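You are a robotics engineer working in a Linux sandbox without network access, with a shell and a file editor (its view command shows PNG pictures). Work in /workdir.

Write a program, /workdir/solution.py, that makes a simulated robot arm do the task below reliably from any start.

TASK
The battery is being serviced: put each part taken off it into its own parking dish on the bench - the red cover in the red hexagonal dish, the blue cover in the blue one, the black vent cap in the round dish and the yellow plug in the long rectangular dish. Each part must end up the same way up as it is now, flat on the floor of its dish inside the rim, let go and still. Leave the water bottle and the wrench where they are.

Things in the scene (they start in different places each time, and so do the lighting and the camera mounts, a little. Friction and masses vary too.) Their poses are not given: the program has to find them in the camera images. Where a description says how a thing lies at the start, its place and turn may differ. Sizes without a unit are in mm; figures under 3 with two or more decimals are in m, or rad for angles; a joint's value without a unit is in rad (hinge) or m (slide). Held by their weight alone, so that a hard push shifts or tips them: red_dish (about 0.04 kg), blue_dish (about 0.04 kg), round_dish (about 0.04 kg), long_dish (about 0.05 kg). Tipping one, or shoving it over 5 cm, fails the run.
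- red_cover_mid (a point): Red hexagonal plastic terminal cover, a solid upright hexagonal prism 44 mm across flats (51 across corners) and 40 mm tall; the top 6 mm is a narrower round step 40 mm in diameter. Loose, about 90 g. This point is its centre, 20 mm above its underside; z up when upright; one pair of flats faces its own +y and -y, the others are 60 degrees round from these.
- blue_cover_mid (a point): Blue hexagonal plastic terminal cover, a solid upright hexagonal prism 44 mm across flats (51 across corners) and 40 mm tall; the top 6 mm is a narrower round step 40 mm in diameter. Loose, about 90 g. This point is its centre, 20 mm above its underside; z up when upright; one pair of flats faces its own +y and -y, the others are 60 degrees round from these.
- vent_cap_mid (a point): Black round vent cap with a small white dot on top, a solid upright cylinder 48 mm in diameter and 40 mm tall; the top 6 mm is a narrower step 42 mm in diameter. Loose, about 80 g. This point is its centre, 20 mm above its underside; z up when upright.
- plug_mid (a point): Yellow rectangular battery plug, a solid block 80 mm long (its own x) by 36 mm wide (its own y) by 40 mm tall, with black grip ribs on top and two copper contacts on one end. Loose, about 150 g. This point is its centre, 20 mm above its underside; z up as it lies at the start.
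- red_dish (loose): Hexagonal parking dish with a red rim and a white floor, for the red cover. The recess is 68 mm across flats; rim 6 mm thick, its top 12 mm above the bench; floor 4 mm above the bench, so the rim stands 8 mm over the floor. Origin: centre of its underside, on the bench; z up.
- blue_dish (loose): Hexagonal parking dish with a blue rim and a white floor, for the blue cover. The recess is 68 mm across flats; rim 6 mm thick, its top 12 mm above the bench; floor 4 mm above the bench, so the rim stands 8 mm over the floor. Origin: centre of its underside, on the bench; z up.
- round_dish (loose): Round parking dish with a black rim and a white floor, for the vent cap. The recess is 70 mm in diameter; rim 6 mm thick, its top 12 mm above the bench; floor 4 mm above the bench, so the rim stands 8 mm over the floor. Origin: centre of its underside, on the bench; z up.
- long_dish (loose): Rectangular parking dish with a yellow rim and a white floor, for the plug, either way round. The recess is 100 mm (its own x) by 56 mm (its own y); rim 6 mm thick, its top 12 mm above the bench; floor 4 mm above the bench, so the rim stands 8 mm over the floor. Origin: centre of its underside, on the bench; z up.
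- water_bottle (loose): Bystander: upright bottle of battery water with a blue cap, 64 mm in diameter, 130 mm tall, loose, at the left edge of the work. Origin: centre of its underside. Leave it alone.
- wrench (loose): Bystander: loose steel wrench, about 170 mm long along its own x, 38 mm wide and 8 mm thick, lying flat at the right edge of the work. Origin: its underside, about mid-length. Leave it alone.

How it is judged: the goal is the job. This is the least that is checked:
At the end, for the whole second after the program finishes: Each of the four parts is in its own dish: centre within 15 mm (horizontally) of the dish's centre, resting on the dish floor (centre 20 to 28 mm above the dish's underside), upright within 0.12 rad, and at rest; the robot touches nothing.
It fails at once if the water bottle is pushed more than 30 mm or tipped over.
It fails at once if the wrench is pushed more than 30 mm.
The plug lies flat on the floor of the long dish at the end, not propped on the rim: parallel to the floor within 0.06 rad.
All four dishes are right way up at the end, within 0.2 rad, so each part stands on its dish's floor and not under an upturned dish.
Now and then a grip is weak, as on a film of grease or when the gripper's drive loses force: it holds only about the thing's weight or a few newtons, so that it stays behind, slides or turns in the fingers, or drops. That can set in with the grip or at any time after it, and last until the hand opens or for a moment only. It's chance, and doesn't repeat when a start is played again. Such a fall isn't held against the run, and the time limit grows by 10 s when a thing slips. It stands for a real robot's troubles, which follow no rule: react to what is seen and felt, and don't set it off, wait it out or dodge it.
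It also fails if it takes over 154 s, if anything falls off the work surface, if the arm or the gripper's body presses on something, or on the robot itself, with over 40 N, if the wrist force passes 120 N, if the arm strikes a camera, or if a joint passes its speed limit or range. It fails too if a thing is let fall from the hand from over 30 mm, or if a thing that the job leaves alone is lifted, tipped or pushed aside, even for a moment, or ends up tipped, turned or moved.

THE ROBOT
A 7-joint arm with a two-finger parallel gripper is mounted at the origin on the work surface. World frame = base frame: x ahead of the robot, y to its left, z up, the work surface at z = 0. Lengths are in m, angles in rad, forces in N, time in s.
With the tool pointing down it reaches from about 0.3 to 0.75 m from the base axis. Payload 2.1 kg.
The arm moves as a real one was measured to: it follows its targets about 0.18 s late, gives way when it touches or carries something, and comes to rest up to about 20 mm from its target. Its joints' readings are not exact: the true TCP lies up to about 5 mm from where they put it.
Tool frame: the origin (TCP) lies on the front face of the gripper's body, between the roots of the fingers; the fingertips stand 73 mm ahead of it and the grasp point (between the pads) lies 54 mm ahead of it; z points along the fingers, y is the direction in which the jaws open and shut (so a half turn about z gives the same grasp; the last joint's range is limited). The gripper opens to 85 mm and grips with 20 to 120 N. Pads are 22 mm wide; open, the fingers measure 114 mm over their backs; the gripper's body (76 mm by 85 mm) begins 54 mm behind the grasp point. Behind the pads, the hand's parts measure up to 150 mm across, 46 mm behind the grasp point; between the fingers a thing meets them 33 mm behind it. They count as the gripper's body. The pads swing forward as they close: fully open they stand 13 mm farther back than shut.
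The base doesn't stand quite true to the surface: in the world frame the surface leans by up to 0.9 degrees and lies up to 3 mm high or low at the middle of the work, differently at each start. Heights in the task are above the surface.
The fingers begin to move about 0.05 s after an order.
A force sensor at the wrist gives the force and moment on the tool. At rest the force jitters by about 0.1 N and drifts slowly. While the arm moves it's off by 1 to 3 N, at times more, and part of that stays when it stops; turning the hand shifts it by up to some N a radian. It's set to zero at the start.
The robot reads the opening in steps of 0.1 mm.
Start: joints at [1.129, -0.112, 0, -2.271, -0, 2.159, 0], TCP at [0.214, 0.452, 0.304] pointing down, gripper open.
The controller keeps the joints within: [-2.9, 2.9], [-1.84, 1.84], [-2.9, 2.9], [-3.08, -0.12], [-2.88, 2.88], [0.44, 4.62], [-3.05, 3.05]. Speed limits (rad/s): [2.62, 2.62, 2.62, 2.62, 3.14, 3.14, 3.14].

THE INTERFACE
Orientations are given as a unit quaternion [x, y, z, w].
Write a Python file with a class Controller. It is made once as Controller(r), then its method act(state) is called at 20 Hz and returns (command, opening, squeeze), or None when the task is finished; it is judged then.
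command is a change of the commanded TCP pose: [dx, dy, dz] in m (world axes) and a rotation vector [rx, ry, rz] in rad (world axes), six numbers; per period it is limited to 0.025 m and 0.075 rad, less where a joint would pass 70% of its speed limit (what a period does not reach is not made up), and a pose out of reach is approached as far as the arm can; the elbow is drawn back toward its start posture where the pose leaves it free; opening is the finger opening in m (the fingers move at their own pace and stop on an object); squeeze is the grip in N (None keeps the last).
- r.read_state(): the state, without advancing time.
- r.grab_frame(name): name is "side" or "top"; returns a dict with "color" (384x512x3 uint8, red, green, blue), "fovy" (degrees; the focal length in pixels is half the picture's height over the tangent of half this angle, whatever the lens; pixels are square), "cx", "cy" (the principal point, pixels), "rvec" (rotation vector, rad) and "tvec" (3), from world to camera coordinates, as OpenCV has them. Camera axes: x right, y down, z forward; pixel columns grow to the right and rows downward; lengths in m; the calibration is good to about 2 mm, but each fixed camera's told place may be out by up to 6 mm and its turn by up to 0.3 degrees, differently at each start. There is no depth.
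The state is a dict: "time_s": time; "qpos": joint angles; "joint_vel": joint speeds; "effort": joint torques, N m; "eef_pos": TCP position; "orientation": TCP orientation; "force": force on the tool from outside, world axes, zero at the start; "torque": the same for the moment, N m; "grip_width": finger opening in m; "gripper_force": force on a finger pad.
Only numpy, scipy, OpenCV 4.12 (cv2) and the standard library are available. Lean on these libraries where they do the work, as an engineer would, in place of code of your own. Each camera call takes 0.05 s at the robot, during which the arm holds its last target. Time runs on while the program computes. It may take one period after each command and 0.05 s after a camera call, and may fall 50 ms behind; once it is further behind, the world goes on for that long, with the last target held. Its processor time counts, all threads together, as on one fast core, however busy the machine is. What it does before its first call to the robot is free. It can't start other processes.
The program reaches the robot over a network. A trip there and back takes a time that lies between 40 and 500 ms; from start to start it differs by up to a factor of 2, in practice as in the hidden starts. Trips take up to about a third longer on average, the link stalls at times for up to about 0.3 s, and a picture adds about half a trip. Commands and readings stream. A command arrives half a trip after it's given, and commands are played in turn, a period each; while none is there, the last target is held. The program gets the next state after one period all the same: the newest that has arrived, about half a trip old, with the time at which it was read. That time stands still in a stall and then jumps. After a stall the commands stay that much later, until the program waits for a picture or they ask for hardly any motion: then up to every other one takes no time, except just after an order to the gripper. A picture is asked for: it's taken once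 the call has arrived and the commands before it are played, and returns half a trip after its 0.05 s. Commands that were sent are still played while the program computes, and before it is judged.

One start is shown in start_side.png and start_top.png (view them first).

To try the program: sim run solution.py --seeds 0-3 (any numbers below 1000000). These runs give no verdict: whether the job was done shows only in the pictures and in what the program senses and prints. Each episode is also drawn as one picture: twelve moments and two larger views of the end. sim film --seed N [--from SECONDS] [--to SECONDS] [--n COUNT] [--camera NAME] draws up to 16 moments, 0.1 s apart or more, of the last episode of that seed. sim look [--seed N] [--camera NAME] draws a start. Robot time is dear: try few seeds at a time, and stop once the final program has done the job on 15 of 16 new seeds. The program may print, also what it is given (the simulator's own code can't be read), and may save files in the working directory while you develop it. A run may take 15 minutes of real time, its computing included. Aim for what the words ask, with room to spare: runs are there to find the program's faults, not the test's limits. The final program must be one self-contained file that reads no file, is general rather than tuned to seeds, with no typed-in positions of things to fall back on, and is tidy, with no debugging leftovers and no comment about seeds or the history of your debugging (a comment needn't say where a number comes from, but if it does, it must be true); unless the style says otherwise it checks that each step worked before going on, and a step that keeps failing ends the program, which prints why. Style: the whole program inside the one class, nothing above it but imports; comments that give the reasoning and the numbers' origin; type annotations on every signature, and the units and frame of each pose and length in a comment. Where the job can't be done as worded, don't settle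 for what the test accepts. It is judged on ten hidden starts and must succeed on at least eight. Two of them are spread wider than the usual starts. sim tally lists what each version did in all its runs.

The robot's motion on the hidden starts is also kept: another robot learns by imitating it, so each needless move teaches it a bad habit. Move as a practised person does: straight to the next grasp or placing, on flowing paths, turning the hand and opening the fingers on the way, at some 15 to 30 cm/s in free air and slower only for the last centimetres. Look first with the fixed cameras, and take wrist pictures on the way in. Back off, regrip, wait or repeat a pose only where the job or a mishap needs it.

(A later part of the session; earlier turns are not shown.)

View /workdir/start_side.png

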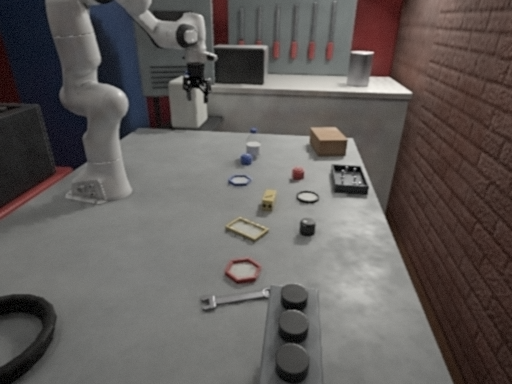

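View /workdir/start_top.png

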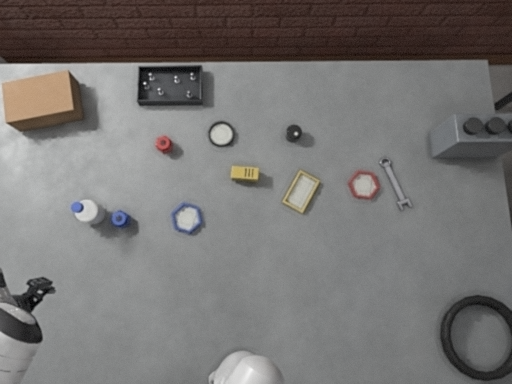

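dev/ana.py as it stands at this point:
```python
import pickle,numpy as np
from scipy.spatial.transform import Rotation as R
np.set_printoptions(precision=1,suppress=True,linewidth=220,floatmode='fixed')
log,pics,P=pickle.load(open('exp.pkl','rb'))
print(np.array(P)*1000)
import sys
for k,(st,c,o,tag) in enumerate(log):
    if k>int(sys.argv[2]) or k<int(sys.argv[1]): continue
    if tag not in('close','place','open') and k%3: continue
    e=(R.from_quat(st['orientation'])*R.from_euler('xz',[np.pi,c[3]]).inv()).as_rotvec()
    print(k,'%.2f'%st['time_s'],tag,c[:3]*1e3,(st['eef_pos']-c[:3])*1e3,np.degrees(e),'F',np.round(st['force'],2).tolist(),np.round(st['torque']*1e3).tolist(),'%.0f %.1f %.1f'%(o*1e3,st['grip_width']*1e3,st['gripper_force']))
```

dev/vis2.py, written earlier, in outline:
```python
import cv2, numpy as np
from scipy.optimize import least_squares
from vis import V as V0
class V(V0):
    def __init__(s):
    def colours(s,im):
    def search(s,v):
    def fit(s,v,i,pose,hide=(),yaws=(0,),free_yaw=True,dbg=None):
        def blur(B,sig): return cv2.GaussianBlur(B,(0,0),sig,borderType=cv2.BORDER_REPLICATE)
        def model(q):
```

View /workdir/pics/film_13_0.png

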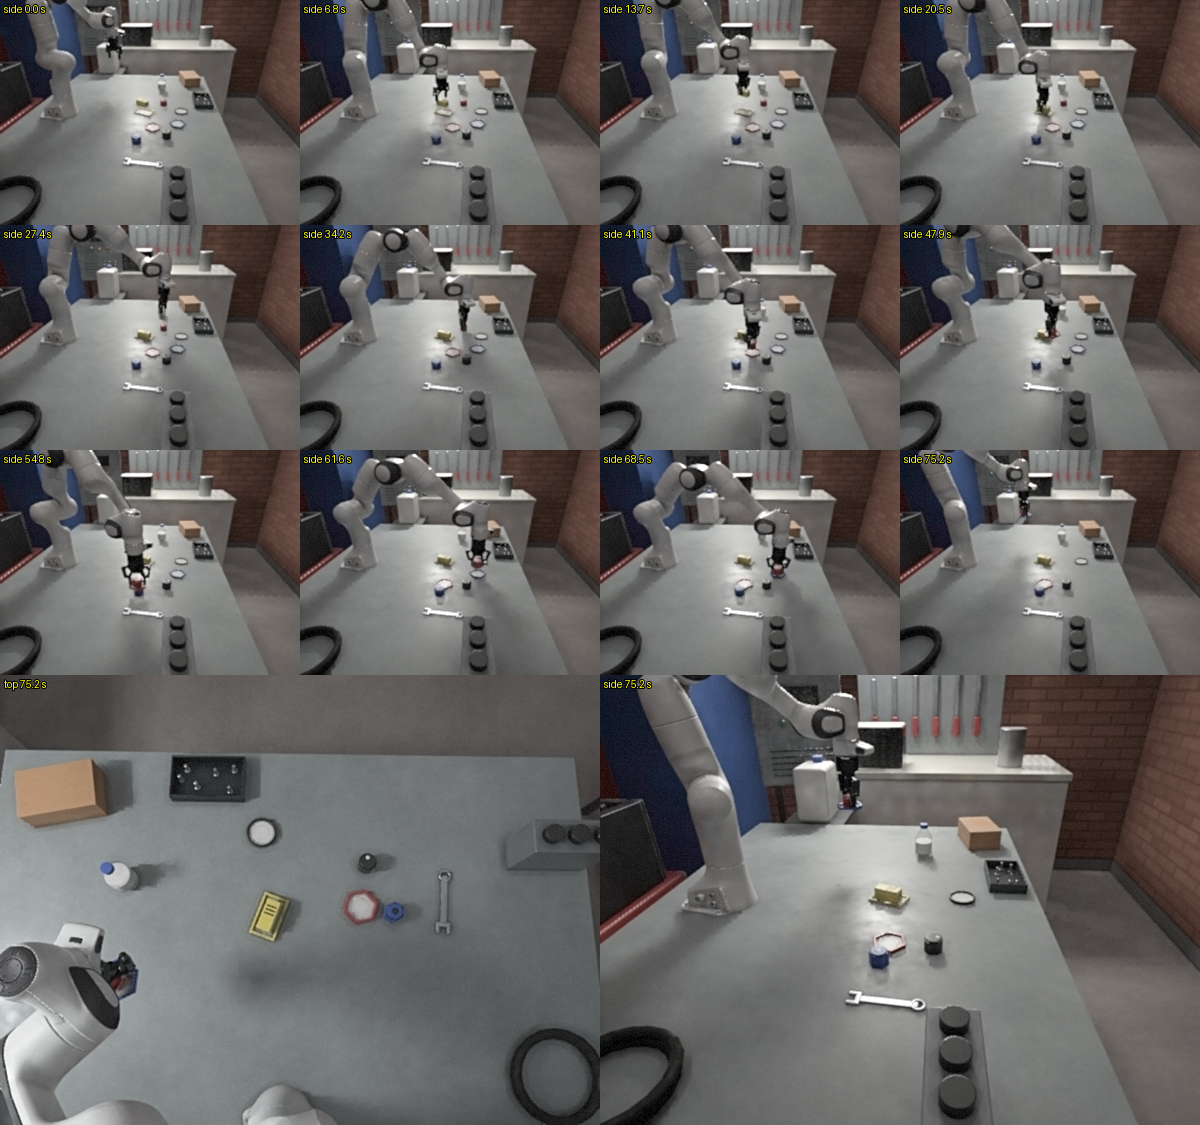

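```bash
cd /workdir/dev; python3 ana.py 451 900 | cut -c1-150 | awk 'NR%2==0 || /close/'; python3 - <<'E'
from vis2 import *
import pickle
s=V(); log,pics,P=pickle.load(open('exp.pkl','rb')); out={'side':[],'top':[]}
for n,f,st,tag in pics[2:-2]:
    u=s.project(s.view(f),st['eef_pos']-[0,0,.02]).astype(int)
    out[n].append(cv2.resize(f['color'][u[1]-45:u[1]+45,u[0]-40:u[0]+40,::-1],None,fx=4,fy=4,interpolation=cv2.INTER_CUBIC))
cv2.imwrite('m.png',np.vstack([np.hstack(o) for o in out.values()]))
E
```

View /workdir/dev/m.png

```text
 [ 479.9 -263.0    0.0  -71.0]
 [ 458.3  149.7    0.0 2607.5]
 [ 687.1  -82.6    0.0 -139.1]
 [ 482.9   39.3    0.0 2802.5]]
456 25.58 over [600.5 162.4 200.0] [-21.5 -15.5  -1.0] [ 0.9 -0.5  0.2] F [4.92, -4.43, -1.13] [-94.0, -155.0, -53.0] 85 84.9 0.0
462 25.87 over [600.5 162.4 200.0] [-9.0 -3.2 -2.0] [ 1.0 -0.4  0.7] F [3.53, -4.03, -0.19] [-98.0, -149.0, -54.0] 85 84.9 0.0
468 26.18 over [600.5 162.4 200.0] [-5.4 -0.4 -2.4] [ 1.0 -0.3  0.8] F [3.36, -4.07, 0.07] [-108.0, -141.0, -51.0] 85 84.9 0.0
474 26.49 over [600.5 162.4 200.0] [-5.4 -0.0 -2.2] [ 1.0 -0.3  0.8] F [3.31, -4.1, 0.2] [-121.0, -138.0, -49.0] 85 84.9 0.0
480 26.78 down [600.5 162.4 197.6] [-5.5  0.3  0.1] [ 1.0 -0.3  0.9] F [3.26, -4.65, -0.03] [-129.0, -129.0, -53.0] 85 84.9 0.0
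486 26.92 down [600.5 162.4 163.4] [-5.4  0.2 34.3] [ 0.9 -0.3  0.9] F [3.13, -4.33, -0.18] [-125.0, -127.0, -56.0] 85 84.9 0.0
492 27.38 down [600.5 162.4 119.3] [-5.4 -0.0 78.3] [ 0.8 -0.4  0.9] F [3.28, -4.17, -0.11] [-115.0, -147.0, -53.0] 85 84.9 0.0
498 27.69 down [600.5 162.4 110.0] [-7.0 -0.6 73.3] [0.5 0.5 0.8] F [3.17, -4.24, -0.17] [-102.0, -142.0, -48.0] 85 84.9 0.0
504 28.00 down [600.5 162.4 110.0] [-4.9  0.0 23.6] [0.5 0.8 0.8] F [4.0, -3.79, -0.22] [-93.0, -179.0, -40.0] 85 84.9 0.0
510 28.30 down [600.5 162.4 110.0] [-6.1 -0.3 -4.6] [0.5 1.1 0.8] F [3.12, -3.59, -0.54] [-103.0, -171.0, -45.0] 85 84.9 0.0
516 28.42 down [600.5 162.4 110.0] [-5.8 -0.2 -4.5] [0.5 1.0 0.8] F [2.9, -3.83, 0.52] [-101.0, -173.0, -48.0] 85 84.9 0.0
522 28.89 fix [602.5 162.5 101.8] [-7.5 -0.3  3.9] [0.4 1.0 0.8] F [3.71, -3.91, -0.06] [-91.0, -171.0, -47.0] 85 84.9 0.0
528 29.18 fix [606.1 162.6  86.5] [-11.1  -0.5  19.2] [0.3 0.9 0.8] F [3.56, -4.08, -0.01] [-100.0, -176.0, -45.0] 85 84.9 0.0
534 29.48 fix [606.1 162.6  86.3] [-10.5  -1.2  11.7] [0.3 0.8 0.7] F [3.54, -3.53, -0.05] [-111.0, -170.0, -47.0] 85 84.9 0.0
540 29.79 fix [606.1 162.6  86.3] [-9.0 -1.4 -1.7] [0.3 0.9 0.7] F [3.06, -3.3, -0.55] [-81.0, -165.0, -37.0] 85 84.9 0.0
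546 30.08 fix [606.1 162.6  86.3] [-7.4 -0.8 -0.6] [0.3 0.8 0.7] F [3.47, -4.09, -0.11] [-98.0, -174.0, -44.0] 85 84.9 0.0
552 30.38 fix [607.3 163.0  83.9] [-8.4 -1.3  1.9] [0.3 0.7 0.7] F [3.4, -3.94, -0.42] [-92.0, -172.0, -48.0] 85 84.9 0.0
558 30.69 fix [607.9 163.2  82.6] [-9.0 -1.5  3.1] [0.3 0.7 0.7] F [3.44, -4.21, -0.0] [-91.0, -167.0, -50.0] 85 84.9 0.0
564 30.99 fix [607.9 163.2  82.6] [-8.9 -1.4  2.3] [0.2 0.8 0.7] F [3.29, -4.01, 0.41] [-95.0, -171.0, -50.0] 85 84.9 0.0
570 31.27 fix [607.9 163.2  82.6] [-8.4 -1.3  0.5] [0.2 0.8 0.7] F [3.64, -3.82, -0.5] [-105.0, -186.0, -47.0] 85 84.9 0.0
574 31.47 close [607.9 163.2  82.6] [-8.2 -1.2  0.5] [0.2 0.8 0.7] F [3.22, -3.84, 0.05] [-96.0, -170.0, -47.0] 85 84.9 0.0
575 31.52 close [607.9 163.2  82.6] [-8.2 -1.2  0.6] [0.2 0.8 0.7] F [3.48, -4.16, -0.1] [-94.0, -180.0, -47.0] 83 84.9 0.0
576 31.60 close [607.9 163.2  82.6] [-8.1 -1.2  0.6] [0.2 0.8 0.7] F [3.53, -4.22, -0.2] [-87.0, -169.0, -46.0] 81 84.9 0.0
577 31.64 close [607.9 163.2  82.6] [-8.1 -1.2  0.6] [0.2 0.8 0.7] F [3.34, -4.06, -0.27] [-90.0, -175.0, -56.0] 79 84.9 0.0
578 31.67 close [607.9 163.2  82.6] [-8.1 -1.2  0.6] [0.2 0.8 0.7] F [3.34, -4.09, -0.15] [-92.0, -169.0, -49.0] 77 84.9 0.0
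579 31.72 close [607.9 163.2  82.6] [-8.1 -1.2  0.6] [0.2 0.8 0.7] F [3.57, -3.95, -0.16] [-96.0, -176.0, -58.0] 75 84.9 0.0
580 31.79 close [607.9 163.2  82.6] [-8.1 -1.2  0.6] [0.2 0.8 0.7] F [3.36, -4.02, -0.16] [-90.0, -168.0, -47.0] 73 84.9 0.0
581 31.82 close [607.9 163.2  82.6] [-8.1 -1.2  0.6] [0.2 0.8 0.7] F [3.64, -4.05, 0.1] [-94.0, -174.0, -46.0] 71 84.9 0.0
582 31.82 close [607.9 163.2  82.6] [-8.1 -1.2  0.6] [0.2 0.8 0.7] F [3.64, -4.05, 0.1] [-94.0, -174.0, -46.0] 69 84.9 0.0
583 31.82 close [607.9 163.2  82.6] [-8.1 -1.2  0.6] [0.2 0.8 0.7] F [3.64, -4.05, 0.1] [-94.0, -174.0, -46.0] 67 84.9 0.0
584 32.00 close [607.9 163.2  82.6] [-8.1 -1.2  0.6] [0.2 0.8 0.7] F [3.59, -4.01, -0.22] [-93.0, -173.0, -47.0] 65 79.5 0.0
585 32.05 close [607.9 163.2  82.6] [-8.1 -1.2  0.6] [0.2 0.8 0.7] F [3.41, -4.18, -0.17] [-94.0, -167.0, -53.0] 63 77.4 0.0
586 32.08 close [607.9 163.2  82.6] [-8.1 -1.2  0.6] [0.2 0.8 0.7] F [3.59, -3.99, 0.03] [-98.0, -178.0, -52.0] 61 77.1 0.0
587 32.13 close [607.9 163.2  82.6] [-8.1 -1.2  0.6] [0.2 0.8 0.7] F [3.46, -4.0, -0.05] [-90.0, -173.0, -42.0] 59 77.0 0.0
588 32.20 close [607.9 163.2  82.6] [-8.1 -1.2  0.6] [0.2 0.8 0.7] F [3.59, -4.06, -0.1] [-93.0, -178.0, -52.0] 57 75.5 0.0
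589 32.25 close [607.9 163.2  82.6] [-8.1 -1.2  0.6] [0.2 0.8 0.7] F [3.63, -4.05, -0.26] [-95.0, -168.0, -47.0] 55 73.4 0.0
590 32.30 close [607.9 163.2  82.6] [-8.1 -1.2  0.6] [0.2 0.8 0.7] F [3.73, -4.18, -0.04] [-103.0, -184.0, -49.0] 53 71.5 0.0
591 32.33 close [607.9 163.2  82.6] [-8.1 -1.2  0.6] [0.2 0.8 0.7] F [3.45, -4.02, -0.13] [-88.0, -183.0, -48.0] 51 70.6 0.0
592 32.39 close [607.9 163.2  82.6] [-8.1 -1.3  0.6] [0.2 0.8 0.7] F [3.54, -3.87, -0.0] [-91.0, -181.0, -46.0] 49 67.8 0.0
593 32.44 close [607.9 163.2  82.6] [-8.1 -1.3  0.6] [0.2 0.8 0.7] F [3.45, -4.07, -0.11] [-88.0, -180.0, -57.0] 47 65.9 0.0
594 32.49 close [607.9 163.2  82.6] [-8.1 -1.3  0.6] [0.2 0.8 0.7] F [3.58, -3.89, -0.27] [-90.0, -178.0, -53.0] 45 63.8 0.0
595 32.55 close [607.9 163.2  82.6] [-8.1 -1.3  0.6] [0.2 0.8 0.7] F [3.49, -4.17, -0.2] [-92.0, -177.0, -51.0] 43 61.5 0.0
596 32.57 close [607.9 163.2  82.6] [-8.1 -1.3  0.6] [0.2 0.8 0.7] F [3.34, -3.91, 0.04] [-94.0, -173.0, -48.0] 41 61.1 0.0
597 32.60 close [607.9 163.2  82.6] [-8.1 -1.3  0.6] [0.2 0.8 0.7] F [3.34, -4.01, 0.02] [-98.0, -167.0, -51.0] 39 59.5 0.0
598 32.69 close [607.9 163.2  82.6] [-8.1 -1.3  0.6] [0.2 0.8 0.7] F [3.09, -4.2, -0.07] [-88.0, -177.0, -51.0] 37 55.9 0.0
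599 32.74 close [607.9 163.2  82.6] [-8.1 -1.3  0.6] [0.2 0.8 0.7] F [3.57, -3.8, -0.15] [-88.0, -178.0, -49.0] 35 53.8 0.0
600 32.77 close [607.9 163.2  82.6] [-8.1 -1.3  0.6] [0.2 0.8 0.7] F [3.51, -4.02, 0.23] [-90.0, -172.0, -52.0] 33 53.0 0.0
601 32.84 close [607.9 163.2  82.6] [-8.1 -1.3  0.6] [0.2 0.8 0.7] F [3.58, -3.95, -0.25] [-96.0, -177.0, -46.0] 31 49.9 0.0
602 32.89 close [607.9 163.2  82.6] [-8.1 -1.3  0.6] [0.2 0.8 0.7] F [3.49, -4.38, 0.0] [-149.0, -164.0, -45.0] 0 47.8 0.0
603 32.92 close [607.9 163.2  82.6] [-8.0 -1.3  0.6] [0.2 0.8 0.7] F [3.49, -4.23, -0.15] [-122.0, -180.0, -45.0] 0 47.1 0.0
604 33.00 close [607.9 163.2  82.6] [-8.0 -1.4  0.7] [0.2 0.8 0.7] F [1.27, -4.79, 5.37] [-59.0, 243.0, -38.0] 0 43.7 20.6
605 33.04 close [607.9 163.2  82.6] [-7.6 -1.3  0.9] [0.2 0.7 0.7] F [3.69, -3.96, -0.83] [-77.0, -210.0, -51.0] 0 43.3 43.4
606 33.09 close [607.9 163.2  82.6] [-7.5 -1.3  0.8] [0.2 0.7 0.7] F [3.35, -3.84, -0.5] [-98.0, -140.0, -52.0] 0 43.3 43.7
607 33.14 close [607.9 163.2  82.6] [-7.5 -1.3  0.8] [0.2 0.7 0.7] F [3.37, -4.01, 0.24] [-127.0, -135.0, -39.0] 0 43.3 43.7
608 33.20 close [607.9 163.2  82.6] [-7.5 -1.3  0.8] [0.2 0.7 0.7] F [3.22, -4.15, 0.27] [-83.0, -130.0, -38.0] 0 43.3 43.7
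609 33.25 close [607.9 163.2  82.6] [-7.5 -1.3  0.8] [0.2 0.7 0.7] F [3.31, -3.91, 0.75] [-104.0, -131.0, -49.0] 0 43.3 43.7
610 33.27 close [607.9 163.2  82.6] [-7.5 -1.3  0.8] [0.2 0.7 0.7] F [3.57, -3.97, 0.32] [-92.0, -134.0, -47.0] 0 43.3 43.7
611 33.33 close [607.9 163.2  82.6] [-7.5 -1.3  0.8] [0.2 0.7 0.7] F [3.37, -4.0, 0.53] [-90.0, -125.0, -43.0] 0 43.3 43.7
612 33.37 close [607.9 163.2  82.6] [-7.5 -1.3  0.8] [0.2 0.7 0.7] F [3.23, -4.19, 0.54] [-98.0, -130.0, -45.0] 0 43.3 43.7
613 33.43 close [607.9 163.2  82.6] [-7.5 -1.3  0.8] [0.2 0.7 0.7] F [3.51, -4.16, 0.7] [-86.0, -126.0, -47.0] 0 43.3 43.7
614 33.48 close [607.9 163.2  82.6] [-7.5 -1.3  0.8] [0.2 0.7 0.7] F [3.3, -3.82, 0.51] [-98.0, -124.0, -46.0] 0 43.3 43.7
615 33.53 close [607.9 163.2  82.6] [-7.5 -1.3  0.8] [0.2 0.7 0.7] F [3.26, -4.12, 0.58] [-91.0, -123.0, -42.0] 0 43.3 43.7
616 33.60 close [607.9 163.2  82.6] [-7.5 -1.3  0.8] [0.2 0.7 0.7] F [3.51, -4.21, 0.48] [-93.0, -131.0, -51.0] 0 43.3 43.7
617 33.65 close [607.9 163.2  82.6] [-7.5 -1.3  0.8] [0.2 0.7 0.7] F [3.26, -3.89, 0.66] [-91.0, -117.0, -45.0] 0 43.3 43.7
618 33.69 close [607.9 163.2  82.6] [-7.5 -1.3  0.8] [0.2 0.7 0.7] F [3.01, -3.74, 0.3] [-89.0, -123.0, -46.0] 0 43.3 43.7
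619 33.74 close [607.9 163.2  82.6] [-7.5 -1.3  0.8] [0.2 0.7 0.7] F [3.06, -4.18, 0.27] [-85.0, -121.0, -40.0] 0 43.3 43.7
620 33.79 close [607.9 163.2  82.6] [-7.5 -1.3  0.8] [0.2 0.7 0.7] F [3.12, -4.08, 0.71] [-88.0, -126.0, -48.0] 0 43.3 43.7
621 33.80 close [607.9 163.2  82.6] [-7.5 -1.3  0.8] [0.2 0.7 0.7] F [3.41, -4.01, 0.54] [-92.0, -130.0, -45.0] 0 43.3 43.7
622 33.85 close [607.9 163.2  82.6] [-7.5 -1.3  0.8] [0.2 0.7 0.7] F [3.12, -4.11, 0.55] [-89.0, -124.0, -42.0] 0 43.3 43.7
623 33.93 close [607.9 163.2  82.6] [-7.5 -1.3  0.8] [0.2 0.7 0.7] F [2.92, -3.97, 0.5] [-89.0, -112.0, -44.0] 0 43.3 43.7
624 33.98 lift [607.9 163.2  82.8] [-7.5 -1.3  0.7] [0.2 0.7 0.7] F [3.34, -3.91, 0.71] [-90.0, -112.0, -42.0] 0 43.3 43.7
630 35.17 lift [607.9 163.2 113.3] [ -7.6  -1.2 -29.9] [0.1 0.7 0.7] F [3.67, -4.01, -0.13] [-62.0, -218.0, -49.0] 0 43.6 24.9
636 35.47 lift [607.9 163.2 158.7] [ -6.7  -1.0 -74.6] [0.2 0.6 0.7] F [2.25, -4.78, -1.1] [-100.0, -132.0, -47.0] 0 43.6 24.9
642 35.75 carry [607.5 161.1 162.6] [  0.2   2.8 -52.6] [ 0.3 -0.1  0.8] F [3.54, -3.28, -2.26] [-109.0, -158.0, -46.0] 0 43.6 24.8
648 36.08 carry [599.8 122.5 162.6] [ 9.3 41.8 -4.0] [ 0.3 -0.4  2.7] F [3.12, -3.54, 0.64] [-94.0, -148.0, -46.0] 0 43.6 24.9
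654 36.38 carry [582.2  33.9 162.6] [ 26.5 123.9  -4.4] [ 0.0 -0.3  6.4] F [2.97, -3.61, -0.68] [-31.0, -147.0, -53.0] 0 43.6 24.9
660 36.67 carry [562.8 -63.7 162.6] [ 39.6 169.2 -10.0] [-0.9  0.9  7.4] F [4.99, -3.86, -2.12] [22.0, -203.0, -45.0] 0 43.6 24.9
666 36.97 carry [ 551.5 -121.0  162.6] [ 34.3 125.5  -8.2] [-1.1  1.1  5.5] F [3.98, -4.19, -1.08] [-129.0, -193.0, -49.0] 0 43.6 24.9
672 37.28 carry [ 549.7 -129.8  162.6] [12.2 36.6 -6.6] [-0.9  1.3  1.4] F [3.58, -6.79, -2.18] [-204.0, -153.0, -53.0] 0 43.6 24.9
678 37.55 carry [ 549.7 -129.8  162.6] [ 2.8  0.9 -6.6] [-0.9  1.3 -0.4] F [3.1, -6.78, -1.95] [-194.0, -167.0, -57.0] 0 43.6 24.9
684 37.83 carry [ 549.7 -129.8  162.6] [ 2.3 -0.8 -6.7] [-0.8  1.3 -0.6] F [3.11, -5.0, -0.76] [-110.0, -183.0, -51.0] 0 43.6 24.9
690 38.18 fix [ 549.5 -129.8  157.9] [ 2.9  0.8 -2.2] [-0.6  1.3 -0.5] F [3.1, -5.22, -1.07] [-116.0, -190.0, -52.0] 0 43.6 24.9
696 38.47 fix [ 547.4 -130.4  121.6] [ 5.0  1.4 33.9] [-0.4  1.2 -0.5] F [3.39, -5.3, -0.95] [-127.0, -192.0, -56.0] 0 43.6 24.9
702 38.77 fix [ 547.1 -130.5  116.9] [ 2.2  2.2 31.6] [-0.3  0.8 -0.6] F [4.11, -4.9, 0.09] [-122.0, -169.0, -58.0] 0 43.6 24.9
708 39.07 fix [ 547.1 -130.5  116.9] [-3.0  2.4  0.7] [-0.4  1.0 -0.6] F [2.69, -4.34, -1.58] [-104.0, -157.0, -50.0] 0 43.6 24.9
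714 39.38 fix [ 547.1 -130.5  116.9] [-3.4  2.7 -4.8] [-0.3  1.1 -0.6] F [3.24, -5.01, -1.07] [-107.0, -174.0, -56.0] 0 43.6 24.9
720 39.67 fix [ 549.2 -131.2  116.2] [-5.3  3.6 -4.1] [-0.2  1.0 -0.6] F [3.23, -4.85, -0.7] [-117.0, -180.0, -50.0] 0 43.6 24.9
726 39.98 fix [ 553.0 -132.5  114.8] [-9.1  5.1 -2.9] [-0.0  1.0 -0.7] F [3.2, -4.84, -0.92] [-116.0, -177.0, -52.0] 0 43.6 24.9
732 40.25 fix [ 553.1 -132.5  114.8] [-9.0  5.1 -2.8] [ 0.1  0.9 -0.7] F [2.96, -5.07, -0.96] [-122.0, -178.0, -57.0] 0 43.6 24.9
738 40.55 fix [ 553.1 -132.5  114.8] [-7.6  4.6 -1.8] [ 0.1  0.7 -0.8] F [3.37, -4.89, -0.81] [-110.0, -173.0, -57.0] 0 43.6 24.9
744 40.87 place [ 553.1 -132.5  113.8] [-7.5  4.8 -0.8] [ 0.2  0.7 -0.8] F [2.91, -4.26, -1.03] [-117.0, -161.0, -51.0] 0 43.6 24.9
746 41.87 place [ 553.1 -132.5  111.8] [-7.5  5.1  1.1] [ 0.3  0.7 -0.8] F [2.98, -4.5, -0.78] [-114.0, -174.0, -60.0] 0 43.6 24.9
748 41.94 place [ 553.1 -132.5  109.8] [-7.5  5.1  3.1] [ 0.3  0.7 -0.8] F [3.19, -4.91, -1.01] [-125.0, -178.0, -55.0] 0 43.6 24.9
750 42.05 place [ 553.1 -132.5  107.8] [-7.5  5.1  5.1] [ 0.3  0.7 -0.8] F [3.15, -4.58, -1.01] [-112.0, -164.0, -54.0] 0 43.6 24.9
752 42.17 place [ 553.1 -132.5  105.8] [-7.5  5.1  7.1] [ 0.3  0.7 -0.8] F [3.19, -4.77, -0.87] [-120.0, -162.0, -46.0] 0 43.6 24.9
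754 42.25 place [ 553.1 -132.5  103.8] [-7.5  5.1  9.0] [ 0.4  0.7 -0.8] F [3.56, -4.89, -0.72] [-118.0, -163.0, -56.0] 0 43.6 24.9
756 42.34 place [ 553.1 -132.5  101.8] [-7.6  5.1 10.2] [ 0.4  0.7 -0.8] F [3.23, -5.34, -0.72] [-146.0, -161.0, -50.0] 0 43.6 24.9
758 42.45 place [ 553.1 -132.5   99.8] [-7.7  5.1 10.7] [ 0.4  0.7 -0.8] F [3.07, -5.36, -1.0] [-141.0, -170.0, -51.0] 0 43.6 24.9
760 42.56 place [ 553.1 -132.5   97.8] [-7.8  5.0 10.6] [ 0.4  0.7 -0.8] F [2.73, -5.03, -0.82] [-142.0, -166.0, -53.0] 0 43.6 24.9
762 42.65 place [ 553.1 -132.5   95.8] [-7.9  5.0 10.6] [ 0.4  0.7 -0.8] F [3.59, -5.74, -0.83] [-134.0, -181.0, -55.0] 0 43.6 24.9
764 42.74 place [ 553.1 -132.5   93.8] [-8.0  5.0 10.6] [ 0.3  0.7 -0.7] F [3.58, -5.38, -0.91] [-131.0, -180.0, -63.0] 0 43.6 24.9
766 42.83 place [ 553.1 -132.5   91.8] [-8.1  5.1 10.6] [ 0.3  0.8 -0.7] F [3.87, -4.87, -0.9] [-127.0, -185.0, -53.0] 0 43.6 24.9
768 42.96 place [ 553.1 -132.5   89.8] [-8.2  5.1 10.1] [ 0.3  0.8 -0.7] F [3.27, -5.06, -1.17] [-140.0, -168.0, -54.0] 0 43.6 24.9
770 43.05 place [ 553.1 -132.5   87.8] [-8.3  5.1 10.3] [ 0.3  0.8 -0.7] F [3.54, -4.68, -0.9] [-134.0, -176.0, -64.0] 0 43.6 24.9
772 43.15 place [ 553.1 -132.5   85.8] [-8.4  5.1 10.4] [ 0.3  0.8 -0.7] F [3.55, -4.96, -0.93] [-139.0, -184.0, -52.0] 0 43.6 24.9
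774 43.26 place [ 553.1 -132.5   83.8] [-8.6  5.1 10.3] [ 0.3  0.8 -0.7] F [3.25, -5.04, -0.6] [-124.0, -176.0, -53.0] 0 43.6 24.9
776 43.36 place [ 553.1 -132.5   81.8] [-8.6  5.1 10.3] [ 0.3  0.8 -0.7] F [3.12, -4.45, -0.93] [-121.0, -171.0, -58.0] 0 43.6 24.9
778 43.44 place [ 553.1 -132.5   79.8] [-8.7  5.1 10.7] [ 0.3  0.8 -0.6] F [3.09, -5.24, -1.22] [-136.0, -163.0, -53.0] 0 43.6 24.9
780 43.57 place [ 553.1 -132.5   77.8] [-8.7  5.1 10.3] [ 0.3  0.8 -0.6] F [3.34, -5.05, -1.07] [-133.0, -170.0, -54.0] 0 43.6 24.9
782 43.66 place [ 553.1 -132.5   75.8] [-8.7  5.0 10.5] [ 0.3  0.8 -0.6] F [3.05, -5.17, -0.39] [-119.0, -177.0, -57.0] 0 43.6 24.9
784 43.76 place [ 553.1 -132.5   73.8] [-8.6  5.0 10.6] [ 0.3  0.7 -0.6] F [2.25, -4.67, 2.19] [-35.0, -18.0, -51.0] 0 43.6 24.7
786 43.83 place [ 553.1 -132.5   71.8] [-8.3  4.8 12.4] [ 0.3  0.7 -0.6] F [2.83, -4.77, 1.51] [-67.0, -71.0, -47.0] 0 43.6 24.9
788 43.88 place [ 553.1 -132.5   69.8] [-8.2  4.8 14.4] [ 0.3  0.7 -0.6] F [2.82, -5.28, 1.7] [-79.0, -36.0, -55.0] 0 43.6 24.9
790 44.07 place [ 553.1 -132.5   67.8] [-7.8  4.7 15.6] [ 0.3  0.6 -0.6] F [2.84, -5.51, 2.16] [-106.0, -53.0, -66.0] 0 43.7 24.9
792 44.17 place [ 553.1 -132.5   65.8] [-7.6  4.5 16.3] [ 0.2  0.5 -0.6] F [3.25, -4.75, 2.25] [-118.0, -100.0, -80.0] 0 43.7 24.9
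794 44.27 place [ 553.1 -132.5   63.8] [-7.4  4.5 16.8] [ 0.2  0.5 -0.6] F [3.04, -5.09, 1.94] [-131.0, -100.0, -67.0] 0 43.7 24.9
796 44.35 place [ 553.1 -132.5   61.8] [-7.3  4.4 17.6] [ 0.2  0.5 -0.6] F [2.19, -5.15, 1.56] [-121.0, -102.0, -61.0] 0 43.7 24.9
798 44.46 place [ 553.1 -132.5   60.8] [-7.0  4.2 17.1] [ 0.2  0.4 -0.6] F [1.8, -4.82, 5.32] [-58.0, 67.0, -45.0] 0 43.7 25.5
800 44.56 place [ 553.1 -132.5   60.8] [-6.6  3.8 17.0] [ 0.2  0.3 -0.6] F [2.73, -5.44, 2.95] [-235.0, -55.0, -53.0] 0 43.7 23.9
802 44.67 place [ 553.1 -132.5   60.8] [-6.3  3.3 16.1] [ 0.1  0.2 -0.6] F [3.26, -5.28, 3.96] [-164.0, -106.0, -43.0] 0 43.8 22.7
804 44.77 place [ 553.1 -132.5   60.8] [-5.7  3.0 16.1] [ 0.1  0.1 -0.6] F [2.45, -5.27, 6.15] [-238.0, 35.0, -37.0] 0 43.8 24.4
806 44.83 place [ 553.1 -132.5   60.8] [-5.4  2.9 16.0] [ 0.1  0.1 -0.5] F [2.01, -5.1, 7.44] [-231.0, 108.0, -45.0] 0 43.8 25.1
808 44.97 place [ 553.1 -132.5   60.8] [-4.9  2.6 16.0] [ 0.0 -0.0 -0.5] F [2.43, -5.44, 7.71] [-268.0, 148.0, -50.0] 0 43.8 25.4
810 45.06 place [ 553.1 -132.5   60.8] [-4.8  2.6 16.0] [ 0.0 -0.0 -0.5] F [2.1, -5.56, 8.41] [-261.0, 155.0, -53.0] 0 43.8 25.4
812 45.13 open [ 553.1 -132.5   60.8] [-4.8  2.5 16.0] [ 0.0 -0.0 -0.5] F [2.37, -5.59, 8.27] [-263.0, 150.0, -49.0] 85 43.8 25.3
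814 45.27 open [ 553.1 -132.5   60.8] [-4.7  2.5 16.0] [ 0.0 -0.0 -0.5] F [2.23, -5.33, 8.18] [-270.0, 131.0, -60.0] 85 43.8 24.9
816 45.35 open [ 553.1 -132.5   60.8] [-4.7  2.5 16.0] [ 0.0 -0.0 -0.5] F [2.29, -5.65, 8.22] [-268.0, 148.0, -58.0] 85 43.8 24.9
818 45.47 open [ 553.1 -132.5   60.8] [-4.7  2.5 16.0] [ 0.0 -0.0 -0.5] F [2.31, -5.61, 7.88] [-270.0, 140.0, -56.0] 85 43.8 24.8
820 45.56 open [ 553.1 -132.5   60.8] [-4.0  2.6 15.8] [-0.0 -0.2 -0.4] F [3.95, -2.61, 9.21] [917.0, -506.0, -31.0] 85 53.0 14.2
822 45.56 open [ 553.1 -132.5   60.8] [-4.0  2.6 15.8] [-0.0 -0.2 -0.4] F [3.95, -2.61, 9.21] [917.0, -506.0, -31.0] 85 53.0 14.2
824 45.77 open [ 553.1 -132.5   60.8] [-3.9  2.8 15.2] [-0.0 -0.2 -0.4] F [1.61, -4.88, 8.52] [-210.0, 300.0, -61.0] 85 56.4 50.9
826 45.87 open [ 553.1 -132.5   60.8] [-3.9  2.8 15.2] [-0.0 -0.2 -0.4] F [1.9, -5.01, 8.52] [-198.0, 292.0, -60.0] 85 56.4 50.9
828 45.96 open [ 553.1 -132.5   60.8] [-3.9  2.8 15.2] [-0.0 -0.2 -0.4] F [2.07, -5.01, 8.3] [-212.0, 300.0, -61.0] 85 56.4 50.9
831 46.12 over [ 553.1 -132.5   63.0] [-3.9  2.8 13.0] [-0.0 -0.2 -0.4] F [1.64, -5.21, 8.76] [-204.0, 307.0, -57.0] 85 56.4 51.0
837 46.39 over [ 553.1 -132.5  130.4] [ -3.9   2.8 -54.4] [-0.0 -0.2 -0.4] F [1.54, -4.94, 8.89] [-218.0, 334.0, -82.0] 85 56.4 51.1
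843 46.72 over [ 553.1 -132.5  197.8] [  -3.0    3.0 -119.9] [ 0.0 -0.2 -0.3] F [2.09, -4.86, -3.16] [-114.0, -119.0, -60.0] 85 56.4 50.3
849 46.98 over [ 552.6 -133.4  200.0] [  2.8   3.8 -72.3] [ 0.3  0.2 -1.2] F [4.78, -3.19, -3.0] [-131.0, -169.0, -47.0] 85 56.4 50.3
855 47.31 over [ 547.1 -143.1  200.0] [ 8.3 13.5  1.1] [  0.4  -0.7 -11.9] F [3.98, -4.76, 0.56] [-141.0, -119.0, -63.0] 85 56.4 50.3
861 47.58 over [ 534.3 -166.0  200.0] [18.7 35.6 -1.8] [  0.3  -0.1 -35.8] F [3.11, -5.51, -0.94] [-95.0, -153.0, -64.0] 85 56.4 50.3
867 47.92 over [ 516.5 -197.8  200.0] [30.1 52.4 -4.5] [  0.3   0.3 -55.4] F [5.78, -2.32, -1.73] [-74.0, -162.0, -50.0] 85 56.4 50.3
873 48.22 over [ 498.7 -229.5  200.0] [35.0 55.3 -8.1] [  0.3   0.9 -66.1] F [5.09, -2.67, -2.44] [-65.0, -129.0, -33.0] 85 56.4 50.3
879 48.51 over [ 485.8 -252.5  200.0] [29.8 45.4 -8.5] [  0.4   1.2 -66.5] F [0.92, -1.64, 0.14] [-33.0, -54.0, -12.0] 85 56.4 50.3
885 48.80 over [ 480.3 -262.2  200.0] [17.6 25.8 -7.8] [  0.6   1.2 -52.3] F [-0.79, 0.84, -2.13] [-51.0, 7.0, -0.0] 85 56.4 50.3
891 49.09 over [ 479.9 -263.0  200.0] [ 6.5  7.6 -7.9] [  0.9   1.1 -32.6] F [-1.13, -1.46, -0.71] [-92.0, 70.0, 8.0] 85 56.4 50.3
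897 49.42 over [ 479.9 -263.0  200.0] [ 3.0  1.9 -8.0] [  0.9   1.1 -23.9] F [-1.87, 0.03, -0.83] [-71.0, 59.0, 12.0] 85 56.4 50.3
```

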